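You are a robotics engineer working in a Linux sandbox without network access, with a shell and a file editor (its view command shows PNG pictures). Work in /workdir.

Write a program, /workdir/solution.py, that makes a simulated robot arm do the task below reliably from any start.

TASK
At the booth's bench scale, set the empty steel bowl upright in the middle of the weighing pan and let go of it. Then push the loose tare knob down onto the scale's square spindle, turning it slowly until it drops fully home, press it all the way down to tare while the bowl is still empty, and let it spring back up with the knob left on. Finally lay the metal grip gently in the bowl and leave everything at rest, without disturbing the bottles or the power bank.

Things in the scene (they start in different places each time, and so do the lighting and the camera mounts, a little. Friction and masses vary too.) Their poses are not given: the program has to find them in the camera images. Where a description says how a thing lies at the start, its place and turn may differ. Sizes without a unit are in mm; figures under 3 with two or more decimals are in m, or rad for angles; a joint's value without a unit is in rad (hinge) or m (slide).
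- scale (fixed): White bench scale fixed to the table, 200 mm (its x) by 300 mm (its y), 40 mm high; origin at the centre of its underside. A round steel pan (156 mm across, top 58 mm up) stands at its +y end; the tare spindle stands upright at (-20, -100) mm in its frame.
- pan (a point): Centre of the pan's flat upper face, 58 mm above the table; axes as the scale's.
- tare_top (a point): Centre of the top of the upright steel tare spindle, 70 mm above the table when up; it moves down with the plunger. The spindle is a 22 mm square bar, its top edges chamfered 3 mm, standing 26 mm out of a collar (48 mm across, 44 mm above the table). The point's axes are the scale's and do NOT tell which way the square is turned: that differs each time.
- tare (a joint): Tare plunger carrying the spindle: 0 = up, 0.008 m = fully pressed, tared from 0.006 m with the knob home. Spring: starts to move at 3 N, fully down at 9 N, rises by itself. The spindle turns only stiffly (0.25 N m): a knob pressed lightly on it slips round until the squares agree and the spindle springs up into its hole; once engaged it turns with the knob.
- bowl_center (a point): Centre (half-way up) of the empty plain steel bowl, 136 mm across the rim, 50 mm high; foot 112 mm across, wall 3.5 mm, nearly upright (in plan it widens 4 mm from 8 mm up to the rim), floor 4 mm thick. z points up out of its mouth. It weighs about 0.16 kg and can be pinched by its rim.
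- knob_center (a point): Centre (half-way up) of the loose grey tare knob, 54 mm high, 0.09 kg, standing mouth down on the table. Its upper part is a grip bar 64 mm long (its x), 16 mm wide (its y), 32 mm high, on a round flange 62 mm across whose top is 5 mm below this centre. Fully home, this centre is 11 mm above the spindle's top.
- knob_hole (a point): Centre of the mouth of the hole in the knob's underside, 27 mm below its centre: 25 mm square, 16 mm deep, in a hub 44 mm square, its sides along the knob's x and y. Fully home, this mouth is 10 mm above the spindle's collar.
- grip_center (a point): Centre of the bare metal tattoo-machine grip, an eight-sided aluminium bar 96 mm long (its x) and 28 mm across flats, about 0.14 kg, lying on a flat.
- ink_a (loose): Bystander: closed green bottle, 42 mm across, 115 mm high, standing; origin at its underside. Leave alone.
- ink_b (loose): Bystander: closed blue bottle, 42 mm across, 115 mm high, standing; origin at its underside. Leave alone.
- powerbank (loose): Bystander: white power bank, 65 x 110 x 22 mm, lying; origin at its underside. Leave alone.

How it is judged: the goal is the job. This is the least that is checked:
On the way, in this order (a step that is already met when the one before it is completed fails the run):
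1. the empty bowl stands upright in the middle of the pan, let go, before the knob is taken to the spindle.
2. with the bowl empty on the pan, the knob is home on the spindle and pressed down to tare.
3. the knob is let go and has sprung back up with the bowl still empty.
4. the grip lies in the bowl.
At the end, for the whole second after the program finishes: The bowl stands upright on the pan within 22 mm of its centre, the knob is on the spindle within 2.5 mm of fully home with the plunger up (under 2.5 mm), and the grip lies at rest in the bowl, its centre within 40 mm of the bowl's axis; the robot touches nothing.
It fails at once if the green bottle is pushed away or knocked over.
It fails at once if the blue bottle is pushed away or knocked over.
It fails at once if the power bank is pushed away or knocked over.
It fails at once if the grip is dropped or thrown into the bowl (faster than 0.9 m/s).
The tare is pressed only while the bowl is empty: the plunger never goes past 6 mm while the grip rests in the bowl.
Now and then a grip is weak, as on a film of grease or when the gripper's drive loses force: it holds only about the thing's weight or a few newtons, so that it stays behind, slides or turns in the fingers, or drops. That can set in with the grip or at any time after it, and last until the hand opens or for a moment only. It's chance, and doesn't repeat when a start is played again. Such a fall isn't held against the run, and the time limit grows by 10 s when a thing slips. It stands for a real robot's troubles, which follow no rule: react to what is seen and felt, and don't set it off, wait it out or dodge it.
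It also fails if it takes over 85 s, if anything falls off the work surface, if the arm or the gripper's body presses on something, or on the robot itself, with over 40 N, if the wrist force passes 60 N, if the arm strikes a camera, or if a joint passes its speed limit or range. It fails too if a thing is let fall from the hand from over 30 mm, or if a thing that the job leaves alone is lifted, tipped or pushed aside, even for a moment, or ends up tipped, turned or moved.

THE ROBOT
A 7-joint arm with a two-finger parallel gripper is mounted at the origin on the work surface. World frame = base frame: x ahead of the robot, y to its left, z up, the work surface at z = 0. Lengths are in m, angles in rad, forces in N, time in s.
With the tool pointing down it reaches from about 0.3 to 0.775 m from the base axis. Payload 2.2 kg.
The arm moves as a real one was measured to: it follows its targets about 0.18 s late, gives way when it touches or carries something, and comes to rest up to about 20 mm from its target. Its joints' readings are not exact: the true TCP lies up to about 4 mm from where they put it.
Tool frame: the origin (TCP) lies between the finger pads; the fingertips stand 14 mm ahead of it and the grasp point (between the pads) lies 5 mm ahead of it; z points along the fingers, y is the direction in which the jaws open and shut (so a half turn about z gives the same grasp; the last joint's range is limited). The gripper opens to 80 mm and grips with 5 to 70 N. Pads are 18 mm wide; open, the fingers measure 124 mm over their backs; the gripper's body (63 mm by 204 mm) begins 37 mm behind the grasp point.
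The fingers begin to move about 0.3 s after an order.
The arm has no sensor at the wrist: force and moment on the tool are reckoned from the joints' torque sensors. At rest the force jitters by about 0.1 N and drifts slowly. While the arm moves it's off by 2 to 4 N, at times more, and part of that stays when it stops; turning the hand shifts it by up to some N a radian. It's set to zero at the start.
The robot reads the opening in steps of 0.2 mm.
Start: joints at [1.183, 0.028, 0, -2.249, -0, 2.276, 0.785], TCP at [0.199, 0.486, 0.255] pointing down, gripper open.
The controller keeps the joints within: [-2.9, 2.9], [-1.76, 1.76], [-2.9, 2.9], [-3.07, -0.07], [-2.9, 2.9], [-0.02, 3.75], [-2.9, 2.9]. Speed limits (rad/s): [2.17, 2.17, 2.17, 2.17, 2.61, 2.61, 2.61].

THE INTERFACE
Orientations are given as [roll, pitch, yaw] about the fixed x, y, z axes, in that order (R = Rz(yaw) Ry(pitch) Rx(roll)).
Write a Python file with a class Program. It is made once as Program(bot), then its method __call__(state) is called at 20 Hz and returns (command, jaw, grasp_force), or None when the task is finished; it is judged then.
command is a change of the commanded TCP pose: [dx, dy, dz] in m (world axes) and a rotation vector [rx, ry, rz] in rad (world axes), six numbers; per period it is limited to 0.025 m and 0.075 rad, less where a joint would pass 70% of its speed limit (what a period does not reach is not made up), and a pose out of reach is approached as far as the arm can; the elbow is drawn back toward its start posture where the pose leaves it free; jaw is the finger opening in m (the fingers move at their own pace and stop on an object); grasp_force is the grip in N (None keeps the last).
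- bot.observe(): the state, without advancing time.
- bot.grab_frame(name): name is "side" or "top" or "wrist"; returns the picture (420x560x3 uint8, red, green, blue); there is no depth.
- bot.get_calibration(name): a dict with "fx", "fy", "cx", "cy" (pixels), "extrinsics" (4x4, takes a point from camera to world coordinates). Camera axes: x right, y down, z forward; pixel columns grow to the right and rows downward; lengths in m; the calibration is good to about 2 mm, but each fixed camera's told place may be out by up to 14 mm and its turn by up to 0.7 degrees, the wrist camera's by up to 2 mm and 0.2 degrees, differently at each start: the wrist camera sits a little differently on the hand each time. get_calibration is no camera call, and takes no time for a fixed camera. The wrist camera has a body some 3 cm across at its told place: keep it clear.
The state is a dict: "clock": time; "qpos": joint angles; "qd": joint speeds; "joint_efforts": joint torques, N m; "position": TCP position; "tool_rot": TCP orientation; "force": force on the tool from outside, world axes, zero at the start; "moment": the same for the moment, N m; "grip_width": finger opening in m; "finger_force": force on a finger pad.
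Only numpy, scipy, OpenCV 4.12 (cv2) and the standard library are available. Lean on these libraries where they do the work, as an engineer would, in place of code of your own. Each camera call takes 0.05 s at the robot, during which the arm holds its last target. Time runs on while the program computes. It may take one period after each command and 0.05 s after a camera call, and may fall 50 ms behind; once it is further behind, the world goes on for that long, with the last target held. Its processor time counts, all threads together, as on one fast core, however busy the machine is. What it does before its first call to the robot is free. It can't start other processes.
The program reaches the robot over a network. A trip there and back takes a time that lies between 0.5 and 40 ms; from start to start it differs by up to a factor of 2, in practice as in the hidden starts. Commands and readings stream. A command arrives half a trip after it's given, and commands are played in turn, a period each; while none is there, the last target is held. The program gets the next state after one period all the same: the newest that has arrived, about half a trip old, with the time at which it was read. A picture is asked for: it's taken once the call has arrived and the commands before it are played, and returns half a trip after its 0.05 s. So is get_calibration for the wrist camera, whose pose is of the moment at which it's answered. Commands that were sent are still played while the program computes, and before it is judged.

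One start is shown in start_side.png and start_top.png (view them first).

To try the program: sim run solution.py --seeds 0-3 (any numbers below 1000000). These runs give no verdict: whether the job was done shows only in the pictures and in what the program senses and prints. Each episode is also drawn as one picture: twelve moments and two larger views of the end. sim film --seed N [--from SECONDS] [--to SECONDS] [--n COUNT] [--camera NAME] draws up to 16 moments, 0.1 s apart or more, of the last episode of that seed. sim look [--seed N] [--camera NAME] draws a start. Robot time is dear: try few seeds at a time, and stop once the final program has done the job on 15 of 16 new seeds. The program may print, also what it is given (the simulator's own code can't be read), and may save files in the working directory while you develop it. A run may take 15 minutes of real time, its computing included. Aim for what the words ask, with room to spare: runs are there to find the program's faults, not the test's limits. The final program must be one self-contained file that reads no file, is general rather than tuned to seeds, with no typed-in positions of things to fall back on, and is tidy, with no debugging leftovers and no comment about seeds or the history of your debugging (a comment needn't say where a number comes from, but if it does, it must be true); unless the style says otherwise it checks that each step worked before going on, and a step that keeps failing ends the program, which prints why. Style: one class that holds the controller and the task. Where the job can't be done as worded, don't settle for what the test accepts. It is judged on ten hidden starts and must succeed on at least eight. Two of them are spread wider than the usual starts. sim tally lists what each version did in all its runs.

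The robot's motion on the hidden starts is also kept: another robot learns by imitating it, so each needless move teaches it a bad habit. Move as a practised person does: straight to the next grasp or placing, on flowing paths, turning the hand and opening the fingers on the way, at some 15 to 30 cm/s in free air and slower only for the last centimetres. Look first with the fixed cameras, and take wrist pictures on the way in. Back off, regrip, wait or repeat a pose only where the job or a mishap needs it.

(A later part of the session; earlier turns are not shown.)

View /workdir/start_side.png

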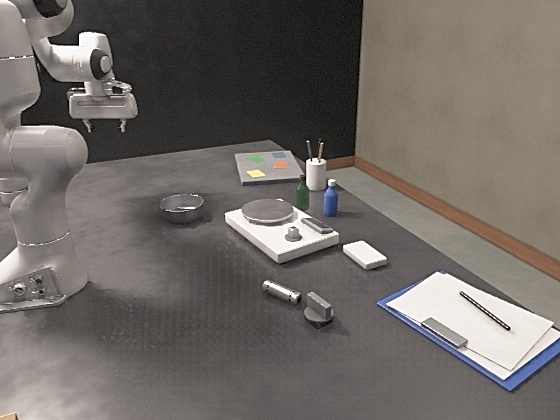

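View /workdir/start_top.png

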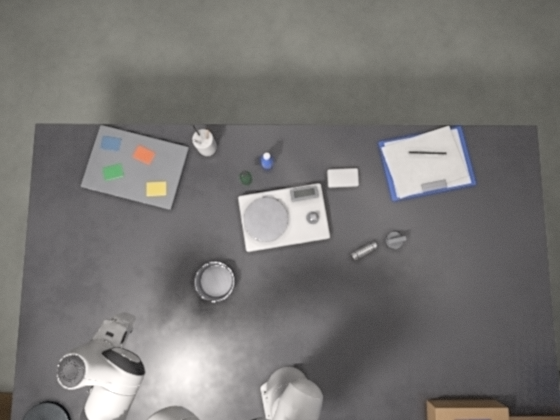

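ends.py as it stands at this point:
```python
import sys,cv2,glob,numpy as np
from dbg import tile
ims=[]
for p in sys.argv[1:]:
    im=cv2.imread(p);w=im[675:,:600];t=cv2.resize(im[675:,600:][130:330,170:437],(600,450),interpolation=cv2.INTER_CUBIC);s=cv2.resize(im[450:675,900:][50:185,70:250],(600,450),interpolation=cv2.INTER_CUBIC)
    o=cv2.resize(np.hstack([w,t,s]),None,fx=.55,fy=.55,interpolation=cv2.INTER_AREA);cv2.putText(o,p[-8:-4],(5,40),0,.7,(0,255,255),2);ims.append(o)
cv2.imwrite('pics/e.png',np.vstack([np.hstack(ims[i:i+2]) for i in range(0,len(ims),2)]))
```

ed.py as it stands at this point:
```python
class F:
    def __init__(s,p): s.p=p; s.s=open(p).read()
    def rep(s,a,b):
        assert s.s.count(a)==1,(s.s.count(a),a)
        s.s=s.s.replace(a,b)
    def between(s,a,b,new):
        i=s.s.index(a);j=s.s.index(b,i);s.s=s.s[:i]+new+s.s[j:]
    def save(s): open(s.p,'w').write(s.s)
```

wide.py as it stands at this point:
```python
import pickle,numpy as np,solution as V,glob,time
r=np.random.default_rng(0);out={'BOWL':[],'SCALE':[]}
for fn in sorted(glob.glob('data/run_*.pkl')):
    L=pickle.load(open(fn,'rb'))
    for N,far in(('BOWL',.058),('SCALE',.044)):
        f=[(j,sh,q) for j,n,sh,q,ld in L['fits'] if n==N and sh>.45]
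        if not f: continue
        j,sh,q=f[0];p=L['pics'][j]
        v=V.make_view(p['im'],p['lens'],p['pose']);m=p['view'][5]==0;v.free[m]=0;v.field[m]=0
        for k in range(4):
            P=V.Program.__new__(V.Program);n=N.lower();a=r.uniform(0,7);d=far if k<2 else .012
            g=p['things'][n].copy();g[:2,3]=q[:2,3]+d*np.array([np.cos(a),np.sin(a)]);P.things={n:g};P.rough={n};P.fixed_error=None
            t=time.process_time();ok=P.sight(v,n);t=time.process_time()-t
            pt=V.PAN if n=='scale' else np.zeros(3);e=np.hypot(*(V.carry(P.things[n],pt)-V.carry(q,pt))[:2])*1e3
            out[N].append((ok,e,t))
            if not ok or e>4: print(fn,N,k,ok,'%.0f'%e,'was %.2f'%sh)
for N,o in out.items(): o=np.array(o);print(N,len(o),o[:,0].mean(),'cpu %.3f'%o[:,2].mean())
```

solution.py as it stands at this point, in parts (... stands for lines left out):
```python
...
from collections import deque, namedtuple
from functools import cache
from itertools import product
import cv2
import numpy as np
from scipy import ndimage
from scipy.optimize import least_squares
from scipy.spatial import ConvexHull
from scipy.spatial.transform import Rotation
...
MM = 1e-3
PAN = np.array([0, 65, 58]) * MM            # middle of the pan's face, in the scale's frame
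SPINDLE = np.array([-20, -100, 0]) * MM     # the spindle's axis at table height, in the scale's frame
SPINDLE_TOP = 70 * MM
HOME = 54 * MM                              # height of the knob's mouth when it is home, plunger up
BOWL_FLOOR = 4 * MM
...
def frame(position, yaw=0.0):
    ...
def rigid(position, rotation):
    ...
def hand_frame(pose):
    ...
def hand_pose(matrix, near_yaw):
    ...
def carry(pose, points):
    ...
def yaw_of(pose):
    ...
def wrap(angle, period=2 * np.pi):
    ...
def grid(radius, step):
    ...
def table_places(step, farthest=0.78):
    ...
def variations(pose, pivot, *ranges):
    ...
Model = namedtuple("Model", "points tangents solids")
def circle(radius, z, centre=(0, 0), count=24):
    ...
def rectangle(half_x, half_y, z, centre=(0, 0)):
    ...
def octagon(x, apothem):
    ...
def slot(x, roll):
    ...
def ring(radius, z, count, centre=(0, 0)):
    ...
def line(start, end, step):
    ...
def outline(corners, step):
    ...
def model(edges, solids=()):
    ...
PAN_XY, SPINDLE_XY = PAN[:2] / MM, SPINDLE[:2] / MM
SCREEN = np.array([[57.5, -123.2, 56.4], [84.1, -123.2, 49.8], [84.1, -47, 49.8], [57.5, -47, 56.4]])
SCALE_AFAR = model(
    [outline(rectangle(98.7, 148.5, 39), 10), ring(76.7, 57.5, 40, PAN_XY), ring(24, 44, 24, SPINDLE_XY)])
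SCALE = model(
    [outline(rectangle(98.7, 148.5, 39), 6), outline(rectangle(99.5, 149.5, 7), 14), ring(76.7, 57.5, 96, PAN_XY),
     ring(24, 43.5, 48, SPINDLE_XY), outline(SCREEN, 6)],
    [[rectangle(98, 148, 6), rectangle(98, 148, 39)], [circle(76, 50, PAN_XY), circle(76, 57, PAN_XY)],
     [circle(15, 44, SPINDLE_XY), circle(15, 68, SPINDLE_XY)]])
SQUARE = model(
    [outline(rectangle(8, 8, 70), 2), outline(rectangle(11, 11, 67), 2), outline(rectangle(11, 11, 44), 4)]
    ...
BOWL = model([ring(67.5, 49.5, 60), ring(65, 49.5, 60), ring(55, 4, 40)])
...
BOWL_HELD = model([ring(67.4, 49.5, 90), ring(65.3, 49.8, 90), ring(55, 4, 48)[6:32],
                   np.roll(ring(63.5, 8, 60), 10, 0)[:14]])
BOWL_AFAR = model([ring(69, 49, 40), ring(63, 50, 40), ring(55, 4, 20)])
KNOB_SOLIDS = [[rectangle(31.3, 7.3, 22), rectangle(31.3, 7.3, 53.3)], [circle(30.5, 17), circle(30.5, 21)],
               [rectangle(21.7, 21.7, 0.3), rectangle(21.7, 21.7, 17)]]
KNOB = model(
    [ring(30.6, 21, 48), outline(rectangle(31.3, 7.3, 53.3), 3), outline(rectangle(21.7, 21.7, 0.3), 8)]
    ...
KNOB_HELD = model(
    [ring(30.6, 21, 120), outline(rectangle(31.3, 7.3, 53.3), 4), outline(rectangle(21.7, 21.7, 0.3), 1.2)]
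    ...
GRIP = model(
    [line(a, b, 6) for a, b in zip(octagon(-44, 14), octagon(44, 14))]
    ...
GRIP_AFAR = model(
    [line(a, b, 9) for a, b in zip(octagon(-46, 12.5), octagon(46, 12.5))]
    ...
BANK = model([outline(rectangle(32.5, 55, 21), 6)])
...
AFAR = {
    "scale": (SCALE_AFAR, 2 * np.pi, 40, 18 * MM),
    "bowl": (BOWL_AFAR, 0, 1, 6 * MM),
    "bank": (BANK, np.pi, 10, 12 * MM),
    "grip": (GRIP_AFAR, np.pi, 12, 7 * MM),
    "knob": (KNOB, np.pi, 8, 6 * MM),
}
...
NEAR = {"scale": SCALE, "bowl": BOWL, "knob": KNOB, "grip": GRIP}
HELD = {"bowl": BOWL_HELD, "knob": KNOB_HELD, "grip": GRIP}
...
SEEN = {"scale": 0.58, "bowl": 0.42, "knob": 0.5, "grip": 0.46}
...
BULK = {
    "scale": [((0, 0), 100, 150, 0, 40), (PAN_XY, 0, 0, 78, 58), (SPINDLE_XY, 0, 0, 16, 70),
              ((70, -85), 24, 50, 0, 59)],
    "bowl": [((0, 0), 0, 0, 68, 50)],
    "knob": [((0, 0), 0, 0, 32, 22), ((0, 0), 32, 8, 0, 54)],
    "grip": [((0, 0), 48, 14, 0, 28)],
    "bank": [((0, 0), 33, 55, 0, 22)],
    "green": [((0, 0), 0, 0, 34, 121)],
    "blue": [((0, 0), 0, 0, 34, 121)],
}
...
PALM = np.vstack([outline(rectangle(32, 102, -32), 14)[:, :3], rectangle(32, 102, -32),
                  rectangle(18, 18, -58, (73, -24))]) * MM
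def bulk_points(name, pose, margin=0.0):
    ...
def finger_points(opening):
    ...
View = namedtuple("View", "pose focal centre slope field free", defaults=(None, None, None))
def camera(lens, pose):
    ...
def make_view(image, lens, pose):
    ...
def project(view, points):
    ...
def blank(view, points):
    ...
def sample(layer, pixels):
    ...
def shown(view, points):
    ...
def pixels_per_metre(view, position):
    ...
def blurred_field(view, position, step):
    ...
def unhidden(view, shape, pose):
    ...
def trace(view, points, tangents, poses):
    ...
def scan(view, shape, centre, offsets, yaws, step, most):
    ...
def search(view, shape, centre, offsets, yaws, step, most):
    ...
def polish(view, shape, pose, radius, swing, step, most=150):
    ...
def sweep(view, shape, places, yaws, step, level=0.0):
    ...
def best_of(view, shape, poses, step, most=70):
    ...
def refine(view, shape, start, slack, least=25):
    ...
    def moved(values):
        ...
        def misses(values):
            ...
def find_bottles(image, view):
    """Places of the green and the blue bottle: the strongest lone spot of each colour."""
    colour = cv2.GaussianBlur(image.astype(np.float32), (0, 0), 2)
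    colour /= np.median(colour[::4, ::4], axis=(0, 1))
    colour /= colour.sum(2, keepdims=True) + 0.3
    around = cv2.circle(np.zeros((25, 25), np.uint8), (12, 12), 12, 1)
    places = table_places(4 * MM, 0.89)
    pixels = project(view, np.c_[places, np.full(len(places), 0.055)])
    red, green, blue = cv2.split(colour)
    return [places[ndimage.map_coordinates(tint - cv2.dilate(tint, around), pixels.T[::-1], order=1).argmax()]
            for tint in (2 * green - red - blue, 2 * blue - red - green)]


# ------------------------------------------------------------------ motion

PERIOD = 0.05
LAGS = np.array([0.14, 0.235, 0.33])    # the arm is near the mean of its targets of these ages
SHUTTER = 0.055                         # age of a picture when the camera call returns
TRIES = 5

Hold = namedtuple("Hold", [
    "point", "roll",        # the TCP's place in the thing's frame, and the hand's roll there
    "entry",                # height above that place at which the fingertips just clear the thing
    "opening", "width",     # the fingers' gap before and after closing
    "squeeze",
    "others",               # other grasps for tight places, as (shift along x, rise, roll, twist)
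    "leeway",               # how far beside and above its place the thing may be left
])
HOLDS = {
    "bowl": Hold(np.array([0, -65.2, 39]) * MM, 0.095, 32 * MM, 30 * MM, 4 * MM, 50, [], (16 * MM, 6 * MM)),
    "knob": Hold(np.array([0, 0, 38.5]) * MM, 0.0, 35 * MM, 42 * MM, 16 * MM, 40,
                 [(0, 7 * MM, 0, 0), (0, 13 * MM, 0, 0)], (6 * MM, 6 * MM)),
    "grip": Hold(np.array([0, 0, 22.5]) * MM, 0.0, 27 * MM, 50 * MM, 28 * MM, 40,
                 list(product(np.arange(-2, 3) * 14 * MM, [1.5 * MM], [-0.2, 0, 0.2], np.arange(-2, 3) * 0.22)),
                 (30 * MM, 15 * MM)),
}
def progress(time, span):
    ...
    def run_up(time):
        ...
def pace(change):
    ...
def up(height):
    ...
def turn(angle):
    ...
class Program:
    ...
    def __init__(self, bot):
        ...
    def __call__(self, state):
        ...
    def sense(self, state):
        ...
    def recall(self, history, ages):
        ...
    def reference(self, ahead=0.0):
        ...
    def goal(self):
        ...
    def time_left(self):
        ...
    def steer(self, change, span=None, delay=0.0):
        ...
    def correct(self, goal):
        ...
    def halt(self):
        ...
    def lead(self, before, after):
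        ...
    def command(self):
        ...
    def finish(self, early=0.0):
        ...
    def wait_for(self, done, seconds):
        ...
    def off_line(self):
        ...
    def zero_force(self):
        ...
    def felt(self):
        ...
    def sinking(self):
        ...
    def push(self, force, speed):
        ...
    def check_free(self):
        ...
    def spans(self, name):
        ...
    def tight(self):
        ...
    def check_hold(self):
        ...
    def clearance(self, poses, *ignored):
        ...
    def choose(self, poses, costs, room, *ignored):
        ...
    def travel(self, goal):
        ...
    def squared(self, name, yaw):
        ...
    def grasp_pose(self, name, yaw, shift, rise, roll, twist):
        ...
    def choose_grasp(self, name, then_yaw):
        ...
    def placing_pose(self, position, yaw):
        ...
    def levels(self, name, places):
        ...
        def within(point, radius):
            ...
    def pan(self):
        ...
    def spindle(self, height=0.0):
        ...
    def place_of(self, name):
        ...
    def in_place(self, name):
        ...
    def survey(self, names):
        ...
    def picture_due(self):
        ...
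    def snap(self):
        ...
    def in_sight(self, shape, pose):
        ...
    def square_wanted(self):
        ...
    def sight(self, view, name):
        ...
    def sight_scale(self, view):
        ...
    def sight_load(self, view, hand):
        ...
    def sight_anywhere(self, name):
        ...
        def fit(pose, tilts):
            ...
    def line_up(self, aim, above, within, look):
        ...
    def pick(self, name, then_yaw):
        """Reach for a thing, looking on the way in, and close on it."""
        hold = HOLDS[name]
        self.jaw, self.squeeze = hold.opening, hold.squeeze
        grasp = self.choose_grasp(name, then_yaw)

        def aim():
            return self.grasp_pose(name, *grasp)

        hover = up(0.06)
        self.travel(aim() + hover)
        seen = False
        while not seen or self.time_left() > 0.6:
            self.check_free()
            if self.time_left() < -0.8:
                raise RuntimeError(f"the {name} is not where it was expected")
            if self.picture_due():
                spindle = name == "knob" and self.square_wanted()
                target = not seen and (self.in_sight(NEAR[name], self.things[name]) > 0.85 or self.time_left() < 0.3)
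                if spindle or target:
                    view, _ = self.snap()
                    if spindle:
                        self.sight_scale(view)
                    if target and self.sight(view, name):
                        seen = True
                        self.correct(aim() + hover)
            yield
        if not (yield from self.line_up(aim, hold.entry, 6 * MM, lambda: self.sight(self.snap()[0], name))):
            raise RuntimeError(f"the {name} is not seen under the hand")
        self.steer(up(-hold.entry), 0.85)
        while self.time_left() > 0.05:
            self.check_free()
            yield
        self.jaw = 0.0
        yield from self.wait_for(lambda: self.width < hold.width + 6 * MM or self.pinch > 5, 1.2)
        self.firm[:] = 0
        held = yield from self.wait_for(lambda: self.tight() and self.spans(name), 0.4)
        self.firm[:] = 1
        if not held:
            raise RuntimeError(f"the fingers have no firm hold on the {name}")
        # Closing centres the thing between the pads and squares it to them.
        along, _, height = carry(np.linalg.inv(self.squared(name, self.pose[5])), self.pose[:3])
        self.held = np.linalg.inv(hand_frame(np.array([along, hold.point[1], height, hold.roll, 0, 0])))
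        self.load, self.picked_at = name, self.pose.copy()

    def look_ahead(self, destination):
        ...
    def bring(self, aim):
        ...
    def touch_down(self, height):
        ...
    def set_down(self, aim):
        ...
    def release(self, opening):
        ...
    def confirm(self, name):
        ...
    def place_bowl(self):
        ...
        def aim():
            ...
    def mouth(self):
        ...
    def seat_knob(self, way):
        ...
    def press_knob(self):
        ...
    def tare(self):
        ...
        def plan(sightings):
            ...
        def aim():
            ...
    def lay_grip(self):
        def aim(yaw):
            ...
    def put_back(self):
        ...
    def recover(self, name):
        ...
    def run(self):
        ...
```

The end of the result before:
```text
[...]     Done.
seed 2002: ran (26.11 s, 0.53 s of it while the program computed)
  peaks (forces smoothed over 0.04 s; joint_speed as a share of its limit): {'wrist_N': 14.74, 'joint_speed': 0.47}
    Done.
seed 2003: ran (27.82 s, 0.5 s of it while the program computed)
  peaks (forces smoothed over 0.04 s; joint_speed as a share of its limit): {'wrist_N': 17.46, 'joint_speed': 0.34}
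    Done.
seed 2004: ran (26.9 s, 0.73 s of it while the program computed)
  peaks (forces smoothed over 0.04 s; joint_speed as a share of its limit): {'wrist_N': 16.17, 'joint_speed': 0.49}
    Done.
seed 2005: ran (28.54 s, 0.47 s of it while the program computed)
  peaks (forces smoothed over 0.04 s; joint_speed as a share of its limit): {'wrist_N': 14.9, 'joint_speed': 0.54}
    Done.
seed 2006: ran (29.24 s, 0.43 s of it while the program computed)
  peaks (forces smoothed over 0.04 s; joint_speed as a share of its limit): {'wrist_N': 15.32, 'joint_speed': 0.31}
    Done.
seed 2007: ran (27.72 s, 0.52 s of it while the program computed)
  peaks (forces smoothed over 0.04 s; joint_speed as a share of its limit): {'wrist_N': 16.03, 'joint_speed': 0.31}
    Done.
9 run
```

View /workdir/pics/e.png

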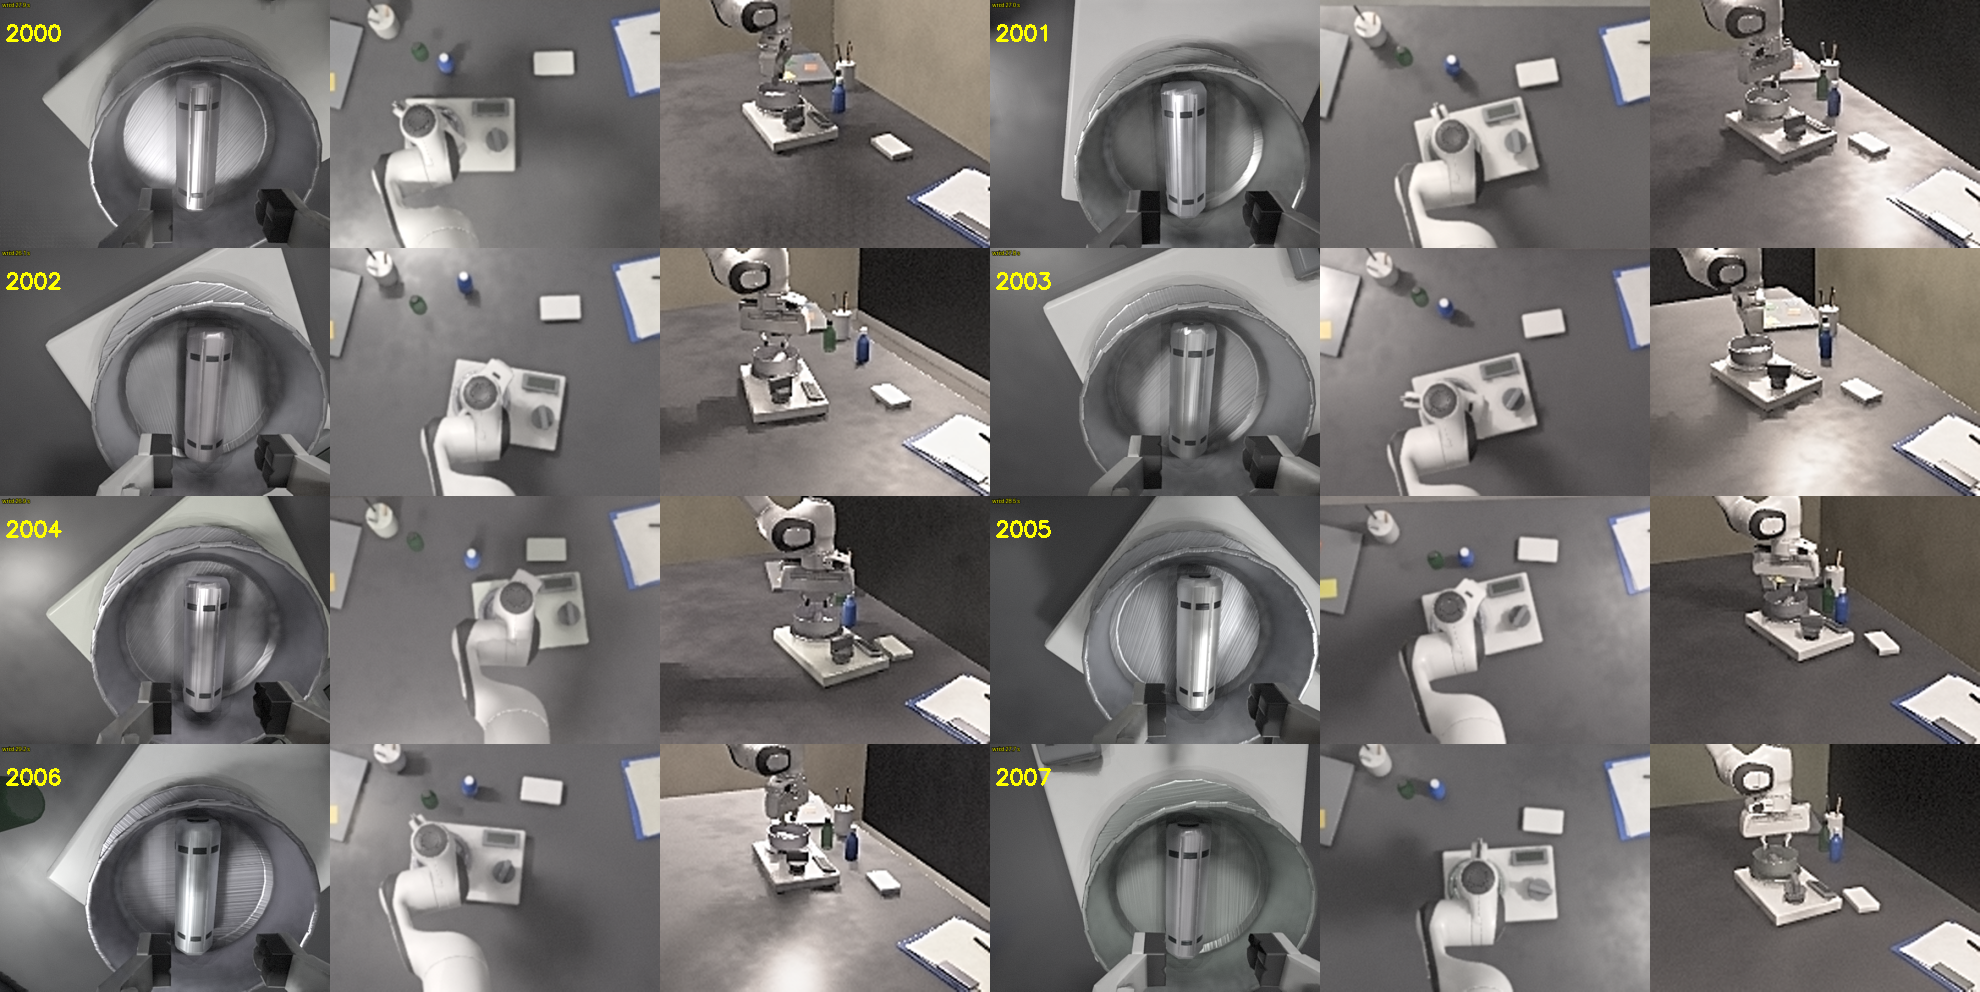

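```bash
cd /workdir && sim run solution.py --seeds 2008-2015 | tee last.log | grep -v "printed\|drawn"; python3 ends.py $(grep -o '/workdir/pics/film[^ ]*png' last.log); sim tally | tail -3; grep -n "open(\|pickle\|seed\|print(" solution.py
```

View /workdir/pics/e.png

```text
seed 2008: ran (32.17 s, 0.58 s of it while the program computed)
  peaks (forces smoothed over 0.04 s; joint_speed as a share of its limit): {'wrist_N': 16.59, 'joint_speed': 0.41}
    Done.
seed 2009: ran (26.41 s, 0.43 s of it while the program computed)
  peaks (forces smoothed over 0.04 s; joint_speed as a share of its limit): {'wrist_N': 13.3, 'joint_speed': 0.28}
    Done.
seed 2010: ran (27.83 s, 0.48 s of it while the program computed)
  peaks (forces smoothed over 0.04 s; joint_speed as a share of its limit): {'wrist_N': 17.4, 'joint_speed': 0.4}
    Done.
seed 2011: ran (36.55 s, 0.49 s of it while the program computed)
  peaks (forces smoothed over 0.04 s; joint_speed as a share of its limit): {'wrist_N': 15.65, 'joint_speed': 0.31}
    At 12.5 s the fingers have no firm hold on the knob.
    At 15.5 s the fingers have no firm hold on the knob.
    Done.
seed 2012: ran (27.34 s, 0.51 s of it while the program computed)
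  peaks (forces smoothed over 0.04 s; joint_speed as a share of its limit): {'wrist_N': 13.58, 'joint_speed': 0.35}
    Done.
seed 2013: ran (35.19 s, 0.46 s of it while the program computed)
  peaks (forces smoothed over 0.04 s; joint_speed as a share of its limit): {'wrist_N': 15.52, 'joint_speed': 0.55}
    At 11.9 s the hold on the knob is weak.
    At 15.9 s the hold on the knob is weak.
    Done.
seed 2014: ran (29.42 s, 0.48 s of it while the program computed)
  peaks (forces smoothed over 0.04 s; joint_speed as a share of its limit): {'wrist_N': 15.57, 'joint_speed': 0.34}
    Done.
seed 2015: ran (32.49 s, 0.43 s of it while the program computed)
  peaks (forces smoothed over 0.04 s; joint_speed as a share of its limit): {'wrist_N': 14.07, 'joint_speed': 0.54}
    At 21.7 s the hold on the grip is weak.
    Done.
8 run
version 14, dev.py: 6 runs, on seeds 29-30,36,46-47,51; peak wrist force 15 N, highest fall 0 mm, largest shift of a thing to be left alone 0 mm
version 15, solution.py: 16 runs, on seeds 1000-1015; peak wrist force 21 N, highest fall 0 mm, largest shift of a thing to be left alone 0 mm
version 16, solution.py as it stands: 17 runs, on seeds 1008,2000-2015; peak wrist force 19 N, highest fall 0 mm, largest shift of a thing to be left alone 0 mm
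504:            print("Giving up:", reason)
1184:            print(f"At first sight {reason}.")
1199:                print(f"At {self.clock:.1f} s {reason}.")
1202:        print("Done.")
```

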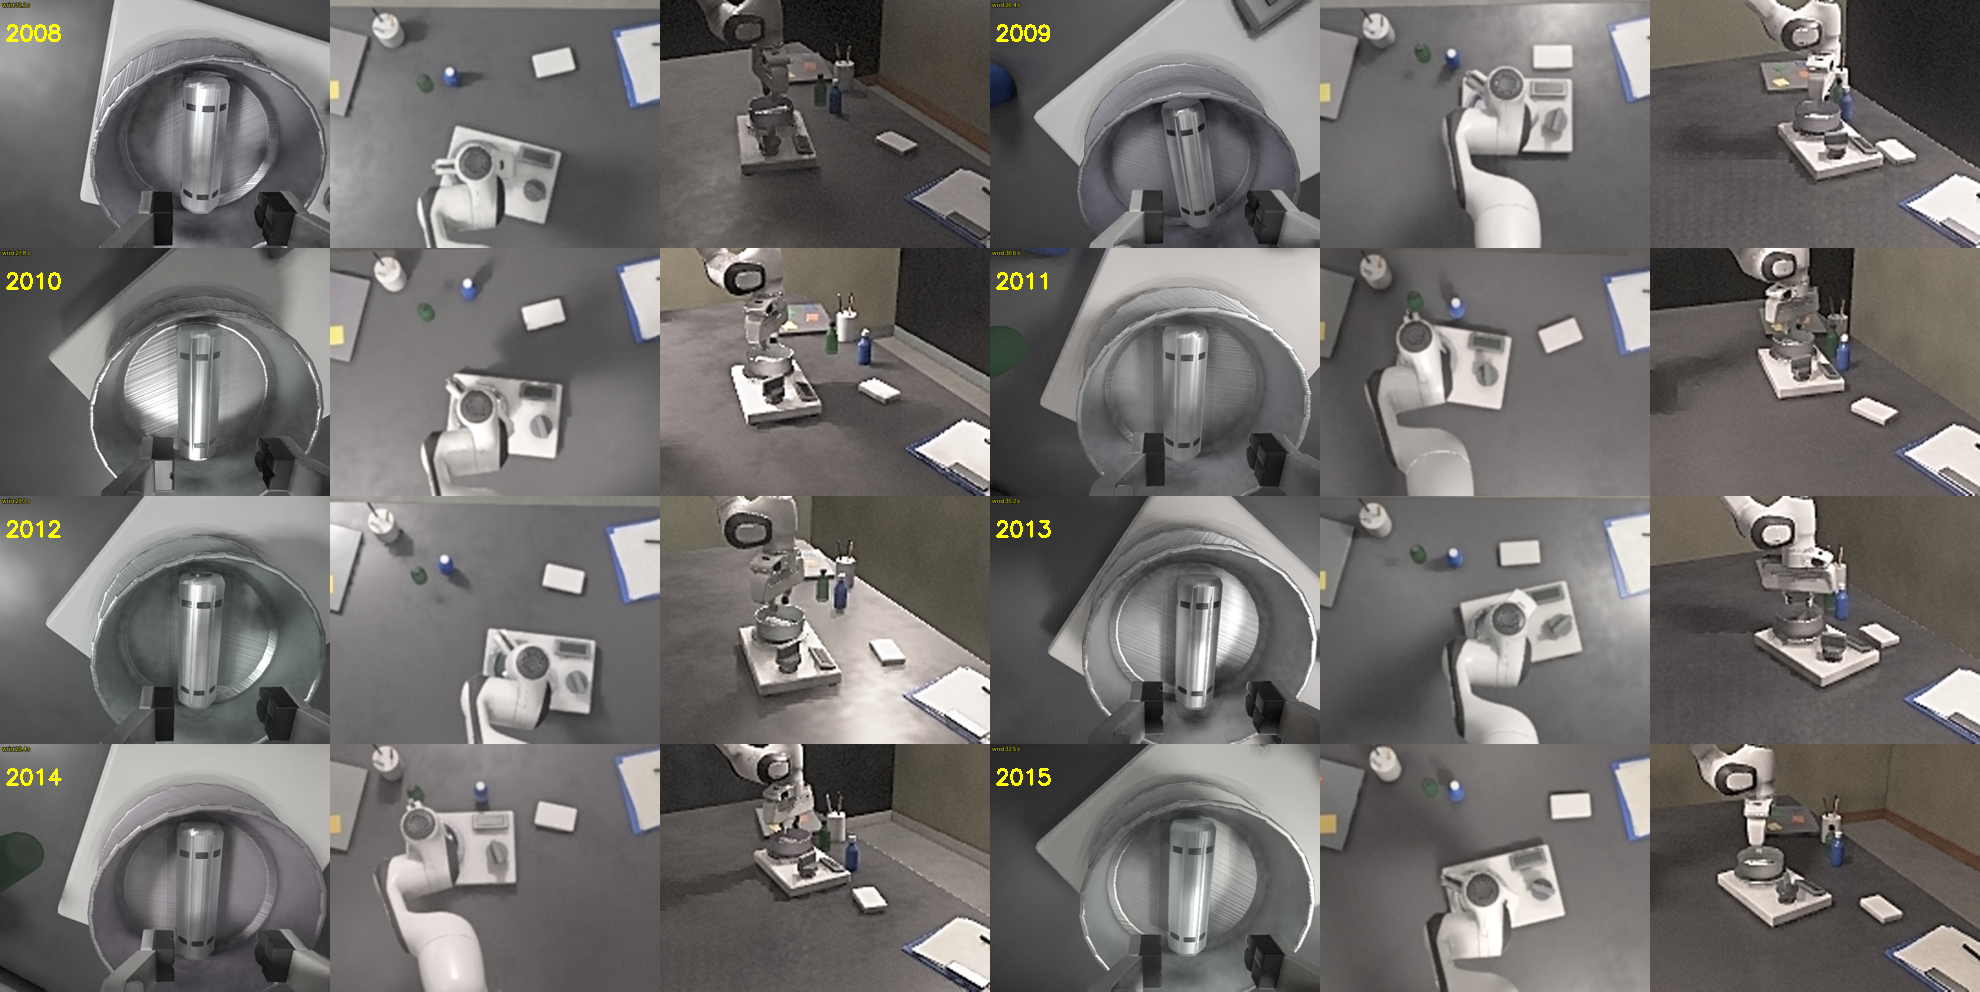

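```bash
cd /workdir && sim film --seed 2011 --from 11 --to 19.5 --n 12 --camera wrist | tee f.log; cp $(grep -o '/workdir/[^ ]*png' f.log | tail -1) pics/f.png
```

View /workdir/pics/f.png

```text
picture: /workdir/pics/part_0_2011.png
```

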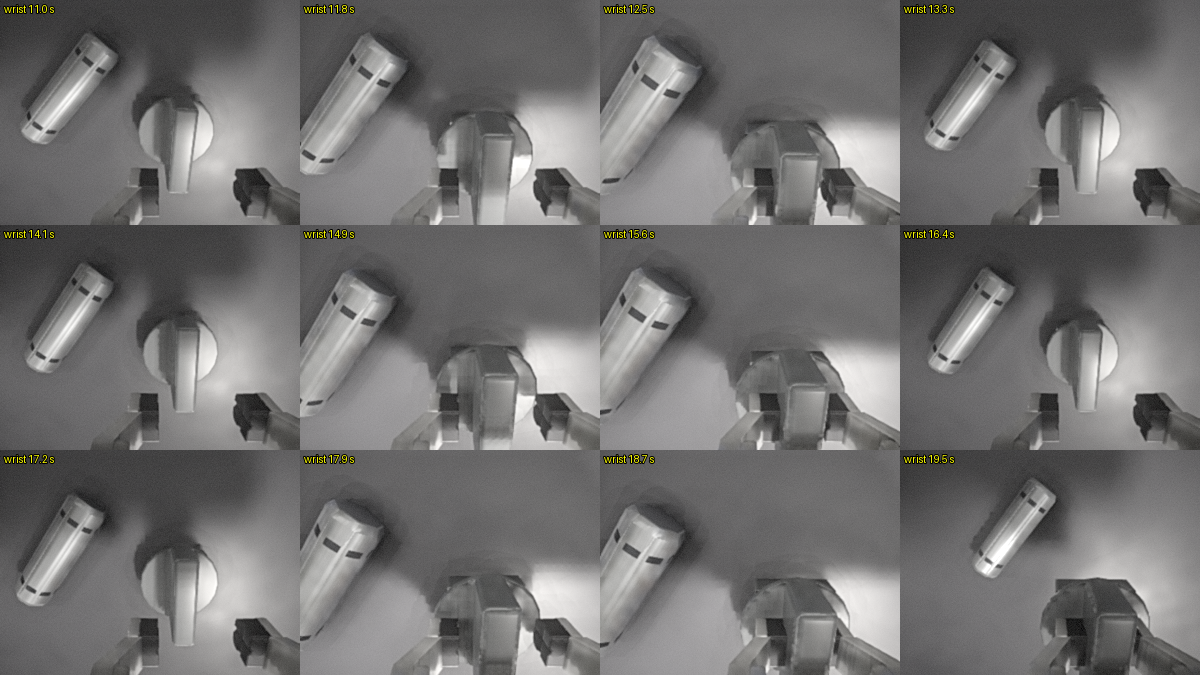

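```bash
cd /workdir && python3 show.py 11 t 15.7 17.0 1 | sed 's/  */ /g' | sed 's/ s \[.*F / F /'; python3 - <<'E'
import pickle,glob,numpy as np
for fn in sorted(glob.glob('data/run_*.pkl')):
    K=pickle.load(open(fn,'rb'))['ticks']
    for i in range(1,len(K)):
        if K[i]['load']=='knob' and not K[i-1]['load']:
            print(fn[9:-4],'z%.1f ff%.0f Fz%.1f'%(K[i]['st']['position'][2]*1e3,max(k['st']['finger_force'] for k in K[i-12:i-1]),max(k['st']['force'][2] for k in K[i-12:i])-K[i-18]['st']['force'][2]),end=' | ')
E
```

```text
15.73 [ 458.6 -444.1 69.4] e [ 4.3 2.5 14.9] F [-0.7 2.5 2.4] Mz0.09 w42.0 ff0 ['pick:924'] 2
15.78 [ 458.7 -444.3 67.7] e [ 4.4 2.2 17.5] F [-0.5 2.0 3.3] Mz0.09 w42.0 ff0 ['pick:924'] 0
15.83 [ 458.2 -444.8 65.1] e [ 3.9 1.7 19.1] F [-0.5 1.9 3.0] Mz0.08 w42.0 ff0 ['pick:924'] 0
15.88 [ 457.2 -445.3 61.7] e [ 2.9 1.2 19.3] F [-0.5 2.0 4.1] Mz0.09 w42.0 ff0 ['pick:924'] 2
15.93 [ 455.9 -445.8 57.6] e [ 1.6 0.8 18.1] F [-0.6 2.5 2.7] Mz0.12 w42.0 ff0 ['pick:924'] 3
15.98 [ 454.7 -446.1 53.1] e [ 0.4 0.5 15.8] F [-1.1 2.8 2.4] Mz0.12 w42.0 ff0 ['pick:924'] 0
16.03 [ 453.6 -446.2 48.6] e [-0.7 0.3 12.7] F [-1.8 2.9 2.4] Mz0.11 w42.0 ff0 ['pick:924'] 1
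16.08 [ 452.8 -446.2 44.4] e [-1.5 0.4 9.3] F [-0.9 2.8 1.8] Mz0.13 w42.0 ff0 ['pick:924'] 1
16.13 [ 452.3 -446.0 40.8] e [-2.0 0.5 5.9] F [-0.9 2.4 1.2] Mz0.10 w42.0 ff0 ['pick:924'] 2
16.18 [ 452.1 -445.8 37.9] e [-2.2 0.8 3.2] F [-0.3 2.2 1.5] Mz0.10 w42.0 ff0 ['wait_for:565'] 0
16.23 [ 452.2 -445.5 36.0] e [-2.1 1.0 1.2] F [-3.0 2.9 9.2] Mz0.06 w42.0 ff5 ['wait_for:565'] 2
16.28 [ 452.8 -446.0 36.2] e [-1.5 0.6 1.4] F [-0.6 2.6 1.7] Mz0.14 w42.0 ff0 ['wait_for:565'] 2
16.33 [ 453.5 -445.9 36.5] e [-0.8 0.6 1.7] F [-0.6 2.8 1.3] Mz0.14 w42.0 ff0 ['wait_for:565'] 0
16.38 [ 454.1 -445.7 36.6] e [-0.1 0.9 1.8] F [-0.7 2.7 1.0] Mz0.11 w42.0 ff0 ['wait_for:565'] 3
16.43 [ 454.6 -445.4 36.6] e [0.3 1.1 1.8] F [-1.1 2.7 0.9] Mz0.12 w42.0 ff0 ['wait_for:565'] 3
16.48 [ 454.9 -445.2 36.6] e [0.6 1.4 1.8] F [-1.2 2.6 0.4] Mz0.10 w42.0 ff0 ['wait_for:565'] 2
16.53 [ 455.1 -445.0 36.5] e [0.8 1.5 1.7] F [-1.3 2.3 0.5] Mz0.09 w40.4 ff0 ['wait_for:565'] 2
16.58 [ 455.1 -444.9 36.4] e [0.8 1.6 1.6] F [-1.2 2.4 0.4] Mz0.09 w36.5 ff0 ['wait_for:565'] 0
16.63 [ 455.0 -445.0 36.3] e [0.7 1.6 1.4] F [-1.2 2.4 0.6] Mz0.09 w32.0 ff0 ['finish:560'] 0
16.68 [ 455.0 -445.1 36.3] e [0.7 1.5 0.7] F [-1.2 2.3 0.6] Mz0.08 w27.0 ff0 ['finish:560'] 0
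16.73 [ 454.8 -445.2 36.2] e [ 0.6 1.4 -1.1] F [-1.2 2.5 0.5] Mz0.10 w22.2 ff0 ['finish:560'] 1
16.78 [ 454.8 -445.3 36.1] e [ 0.5 1.2 -4.3] F [-1.0 2.8 0.6] Mz0.11 w17.3 ff0 ['finish:560'] 0
16.83 [ 454.7 -445.8 36.3] e [ 0.4 0.8 -8.8] F [-1.0 2.9 -0.2] Mz0.13 w15.9 ff40 ['finish:560'] 0
16.88 [ 454.3 -446.1 36.3] e [ 0.1 0.4 -15.1] F [-1.0 3.4 -0.7] Mz0.16 w15.9 ff40 ['finish:560'] 0
16.93 [ 454.0 -446.6 36.5] e [ -0.3 -0.0 -22.6] F [-1.1 3.7 -1.1] Mz0.15 w15.9 ff40 ['finish:560'] 1
16.98 [ 454.1 -447.3 37.7] e [ -0.2 -0.8 -29.7] F [-1.0 3.6 -1.6] Mz0.17 w17.5 ff0 ['finish:560'] 1
0 z39.9 ff0 Fz-0.4 | 1 z40.8 ff0 Fz-0.0 | 10 z37.8 ff0 Fz-0.1 | 11 z36.0 ff2 Fz2.2 | 12 z39.7 ff0 Fz-0.5 | 12 z39.8 ff0 Fz-0.4 | 13 z38.3 ff0 Fz-1.1 | 14 z39.5 ff0 Fz0.8 | 15 z39.9 ff0 Fz-0.8 | 15 z36.3 ff0 Fz-0.5 | 16 z39.0 ff0 Fz0.6 | 16 z40.6 ff0 Fz-1.0 | 17 z38.8 ff0 Fz-0.1 | 18 z41.6 ff0 Fz0.8 | 18 z38.4 ff0 Fz0.3 | 19 z37.6 ff0 Fz-2.2 | 2 z41.6 ff0 Fz-0.8 | 20 z37.8 ff0 Fz0.6 | 21 z39.0 ff0 Fz-0.8 | 22 z37.9 ff0 Fz-0.2 | 23 z40.8 ff0 Fz0.2 | 29 z40.3 ff0 Fz-1.0 | 3 z42.0 ff0 Fz-1.1 | 30 z37.7 ff0 Fz-0.4 | 36 z37.0 ff0 Fz1.5 | 4 z38.1 ff0 Fz0.2 | 46 z37.3 ff0 Fz-1.3 | 47 z37.3 ff0 Fz0.2 | 5 z35.9 ff0 Fz0.8 | 51 z37.7 ff0 Fz1.0 | 51 z36.8 ff1 Fz1.1 | 6 z42.3 ff0 Fz0.5 | 6 z40.3 ff1 Fz-0.3 | 7 z40.6 ff0 Fz-0.1 | 8 z39.3 ff0 Fz1.0 | 9 z39.5 ff0 Fz-0.6 |
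```

```bash
cd /workdir && python3 - <<'E'
from ed import F
f=F('ctl.py')
f.rep("self.width < hold.width + 6 * MM or self.pinch > 5, 1.2)","self.width < hold.width + 6 * MM, 1.2)")
f.rep("[0, 0, 38.5]) * MM, 0.0, 35 * MM","[0, 0, 40]) * MM, 0.0, 34 * MM")
f.rep("[(0, 7 * MM, 0, 0), (0, 13 * MM, 0, 0)]","[(0, 6 * MM, 0, 0), (0, 12 * MM, 0, 0)]")
f.save()
E
cat vis.py ctl.py > solution.py; sim run solution.py --seeds 2011,3000-3007 | tee last.log | grep -v "printed\|drawn"; python3 ends.py $(grep -o '/workdir/pics/film[^ ]*_300.\.png' last.log)
```

View /workdir/pics/e.png

```text
seed 2011: ran (30.24 s, 0.52 s of it while the program computed)
  peaks (forces smoothed over 0.04 s; joint_speed as a share of its limit): {'wrist_N': 18.75, 'joint_speed': 0.31}
    Done.
seed 3000: ran (27.84 s, 0.48 s of it while the program computed)
  peaks (forces smoothed over 0.04 s; joint_speed as a share of its limit): {'wrist_N': 15.96, 'joint_speed': 0.66}
    Done.
seed 3001: ran (29.34 s, 0.53 s of it while the program computed)
  peaks (forces smoothed over 0.04 s; joint_speed as a share of its limit): {'wrist_N': 14.4, 'joint_speed': 0.27}
    Done.
seed 3002: ran (36.83 s, 0.44 s of it while the program computed)
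  peaks (forces smoothed over 0.04 s; joint_speed as a share of its limit): {'wrist_N': 16.79, 'joint_speed': 0.59}
    At 4.7 s the hold on the bowl is weak.
    At 25.0 s the hold on the grip is weak.
    Done.
seed 3003: ran (28.49 s, 0.5 s of it while the program computed)
  peaks (forces smoothed over 0.04 s; joint_speed as a share of its limit): {'wrist_N': 14.78, 'joint_speed': 0.34}
    Done.
seed 3004: ran (28.21 s, 0.38 s of it while the program computed)
  peaks (forces smoothed over 0.04 s; joint_speed as a share of its limit): {'wrist_N': 15.09, 'joint_speed': 0.29}
    Done.
seed 3005: ran (31.42 s, 0.5 s of it while the program computed)
  peaks (forces smoothed over 0.04 s; joint_speed as a share of its limit): {'wrist_N': 14.6, 'joint_speed': 0.46}
    At 4.0 s the hold on the bowl is weak.
    Done.
seed 3006: ran (27.07 s, 0.54 s of it while the program computed)
  peaks (forces smoothed over 0.04 s; joint_speed as a share of its limit): {'wrist_N': 14.01, 'joint_speed': 0.35}
    Done.
seed 3007: ran (27.5 s, 0.58 s of it while the program computed)
  peaks (forces smoothed over 0.04 s; joint_speed as a share of its limit): {'wrist_N': 17.2, 'joint_speed': 0.69}
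    Done.
9 run
```

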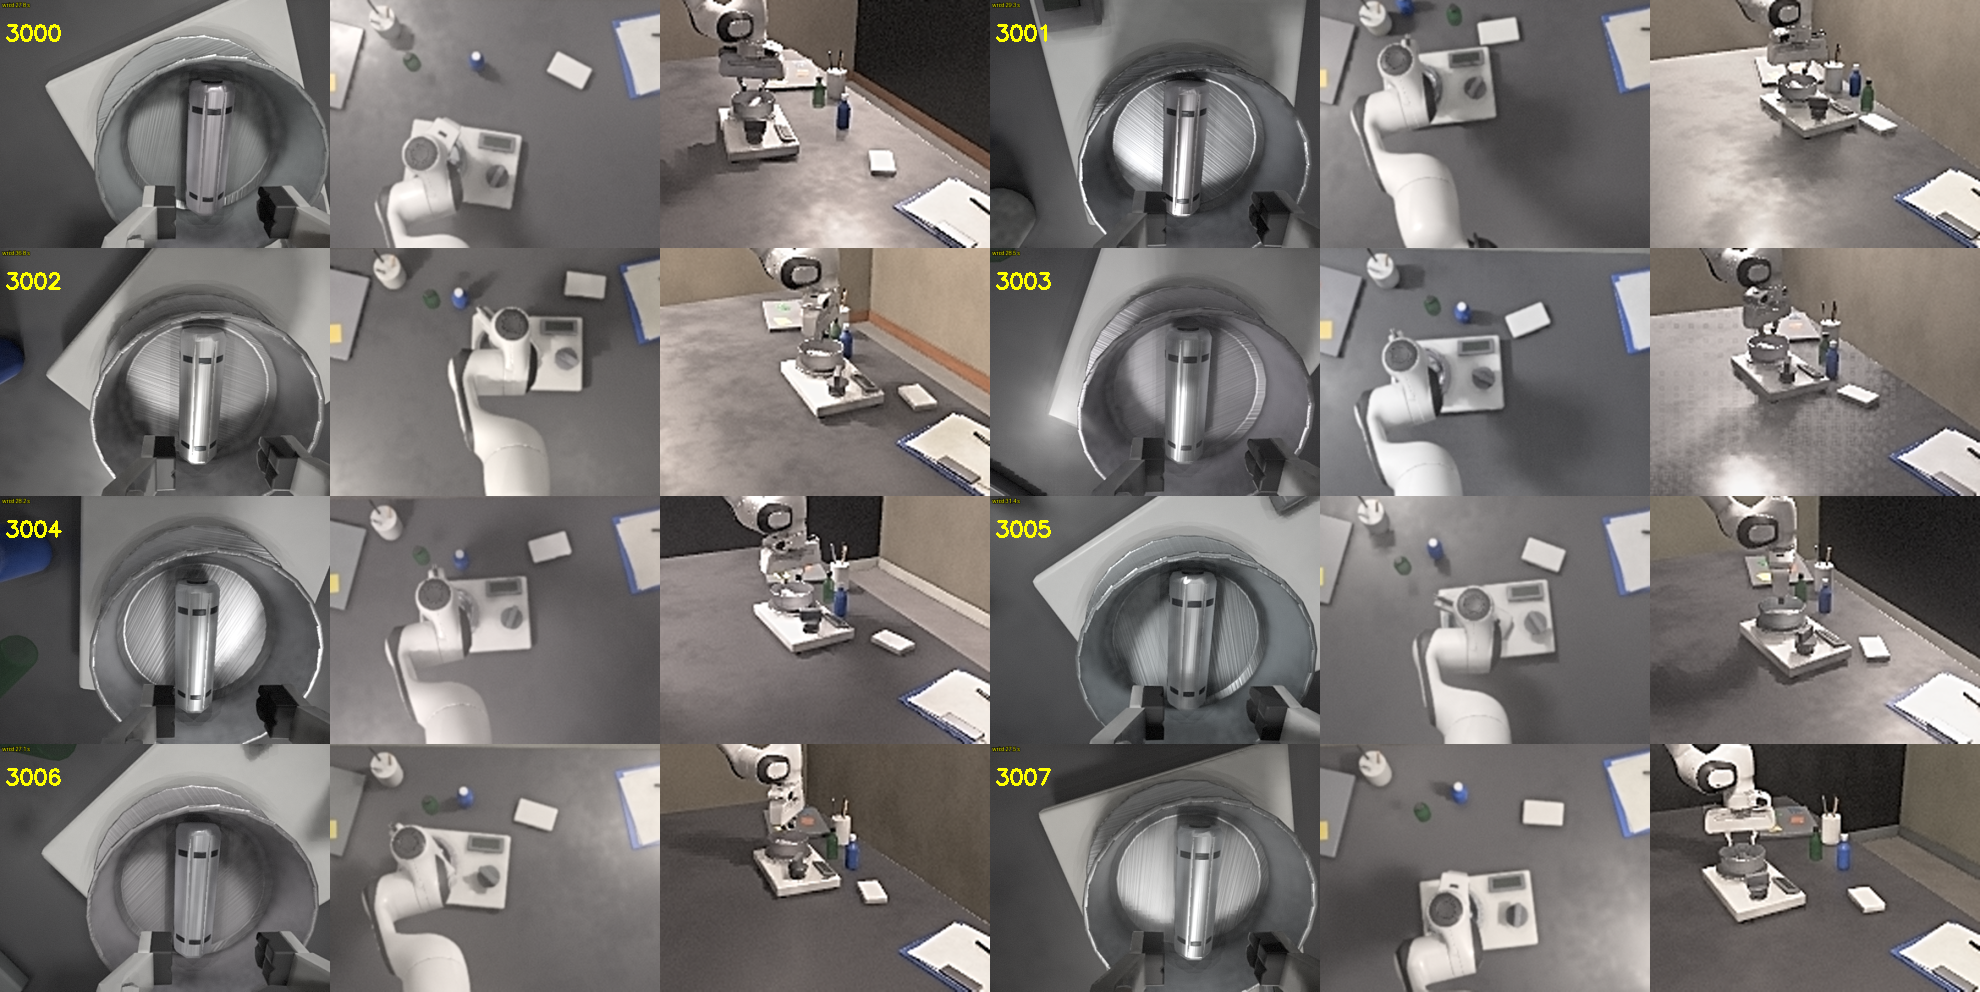

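```bash
cd /workdir && sim run solution.py --seeds 3008-3015 | tee last.log | grep -v "printed\|drawn"; python3 ends.py $(grep -o '/workdir/pics/film[^ ]*png' last.log); sim tally | tail -3
```

View /workdir/pics/e.png

```text
seed 3008: ran (28.03 s, 0.49 s of it while the program computed)
  peaks (forces smoothed over 0.04 s; joint_speed as a share of its limit): {'wrist_N': 15.07, 'joint_speed': 0.5}
    Done.
seed 3009: ran (28.28 s, 0.47 s of it while the program computed)
  peaks (forces smoothed over 0.04 s; joint_speed as a share of its limit): {'wrist_N': 16.21, 'joint_speed': 0.36}
    Done.
seed 3010: ran (26.3 s, 0.53 s of it while the program computed)
  peaks (forces smoothed over 0.04 s; joint_speed as a share of its limit): {'wrist_N': 16.23, 'joint_speed': 0.57}
    Done.
seed 3011: ran (26.45 s, 0.47 s of it while the program computed)
  peaks (forces smoothed over 0.04 s; joint_speed as a share of its limit): {'wrist_N': 18.68, 'joint_speed': 0.44}
    Done.
seed 3012: ran (27.61 s, 0.55 s of it while the program computed)
  peaks (forces smoothed over 0.04 s; joint_speed as a share of its limit): {'wrist_N': 15.89, 'joint_speed': 0.66}
    Done.
seed 3013: ran (26.63 s, 0.37 s of it while the program computed)
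  peaks (forces smoothed over 0.04 s; joint_speed as a share of its limit): {'wrist_N': 14.95, 'joint_speed': 0.46}
    Done.
seed 3014: ran (28.4 s, 0.83 s of it while the program computed)
  peaks (forces smoothed over 0.04 s; joint_speed as a share of its limit): {'wrist_N': 21.58, 'joint_speed': 0.43}
    Done.
seed 3015: ran (27.07 s, 0.42 s of it while the program computed)
  peaks (forces smoothed over 0.04 s; joint_speed as a share of its limit): {'wrist_N': 16.36, 'joint_speed': 0.47}
    Done.
8 run
version 15, solution.py: 16 runs, on seeds 1000-1015; peak wrist force 21 N, highest fall 0 mm, largest shift of a thing to be left alone 0 mm
version 16, solution.py: 17 runs, on seeds 1008,2000-2015; peak wrist force 19 N, highest fall 0 mm, largest shift of a thing to be left alone 0 mm
version 17, solution.py as it stands: 17 runs, on seeds 2011,3000-3015; peak wrist force 22 N, highest fall 0 mm, largest shift of a thing to be left alone 0 mm
```

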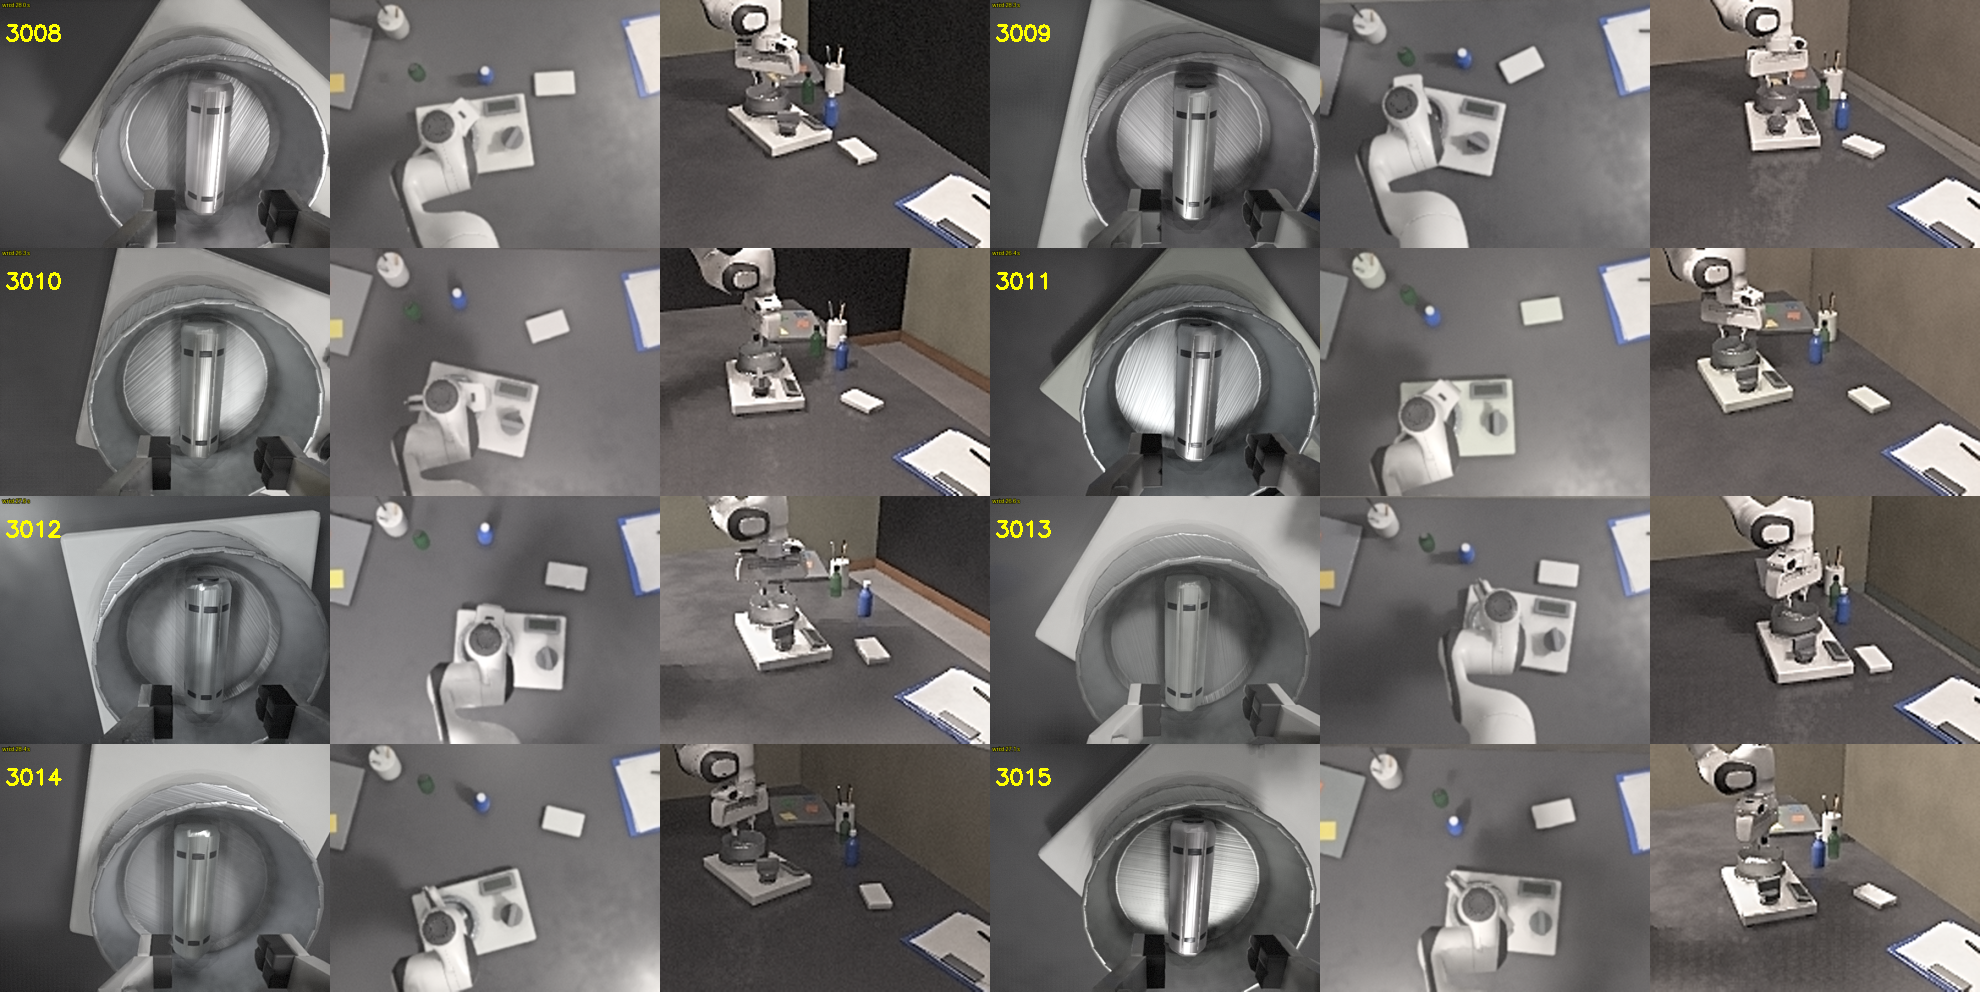

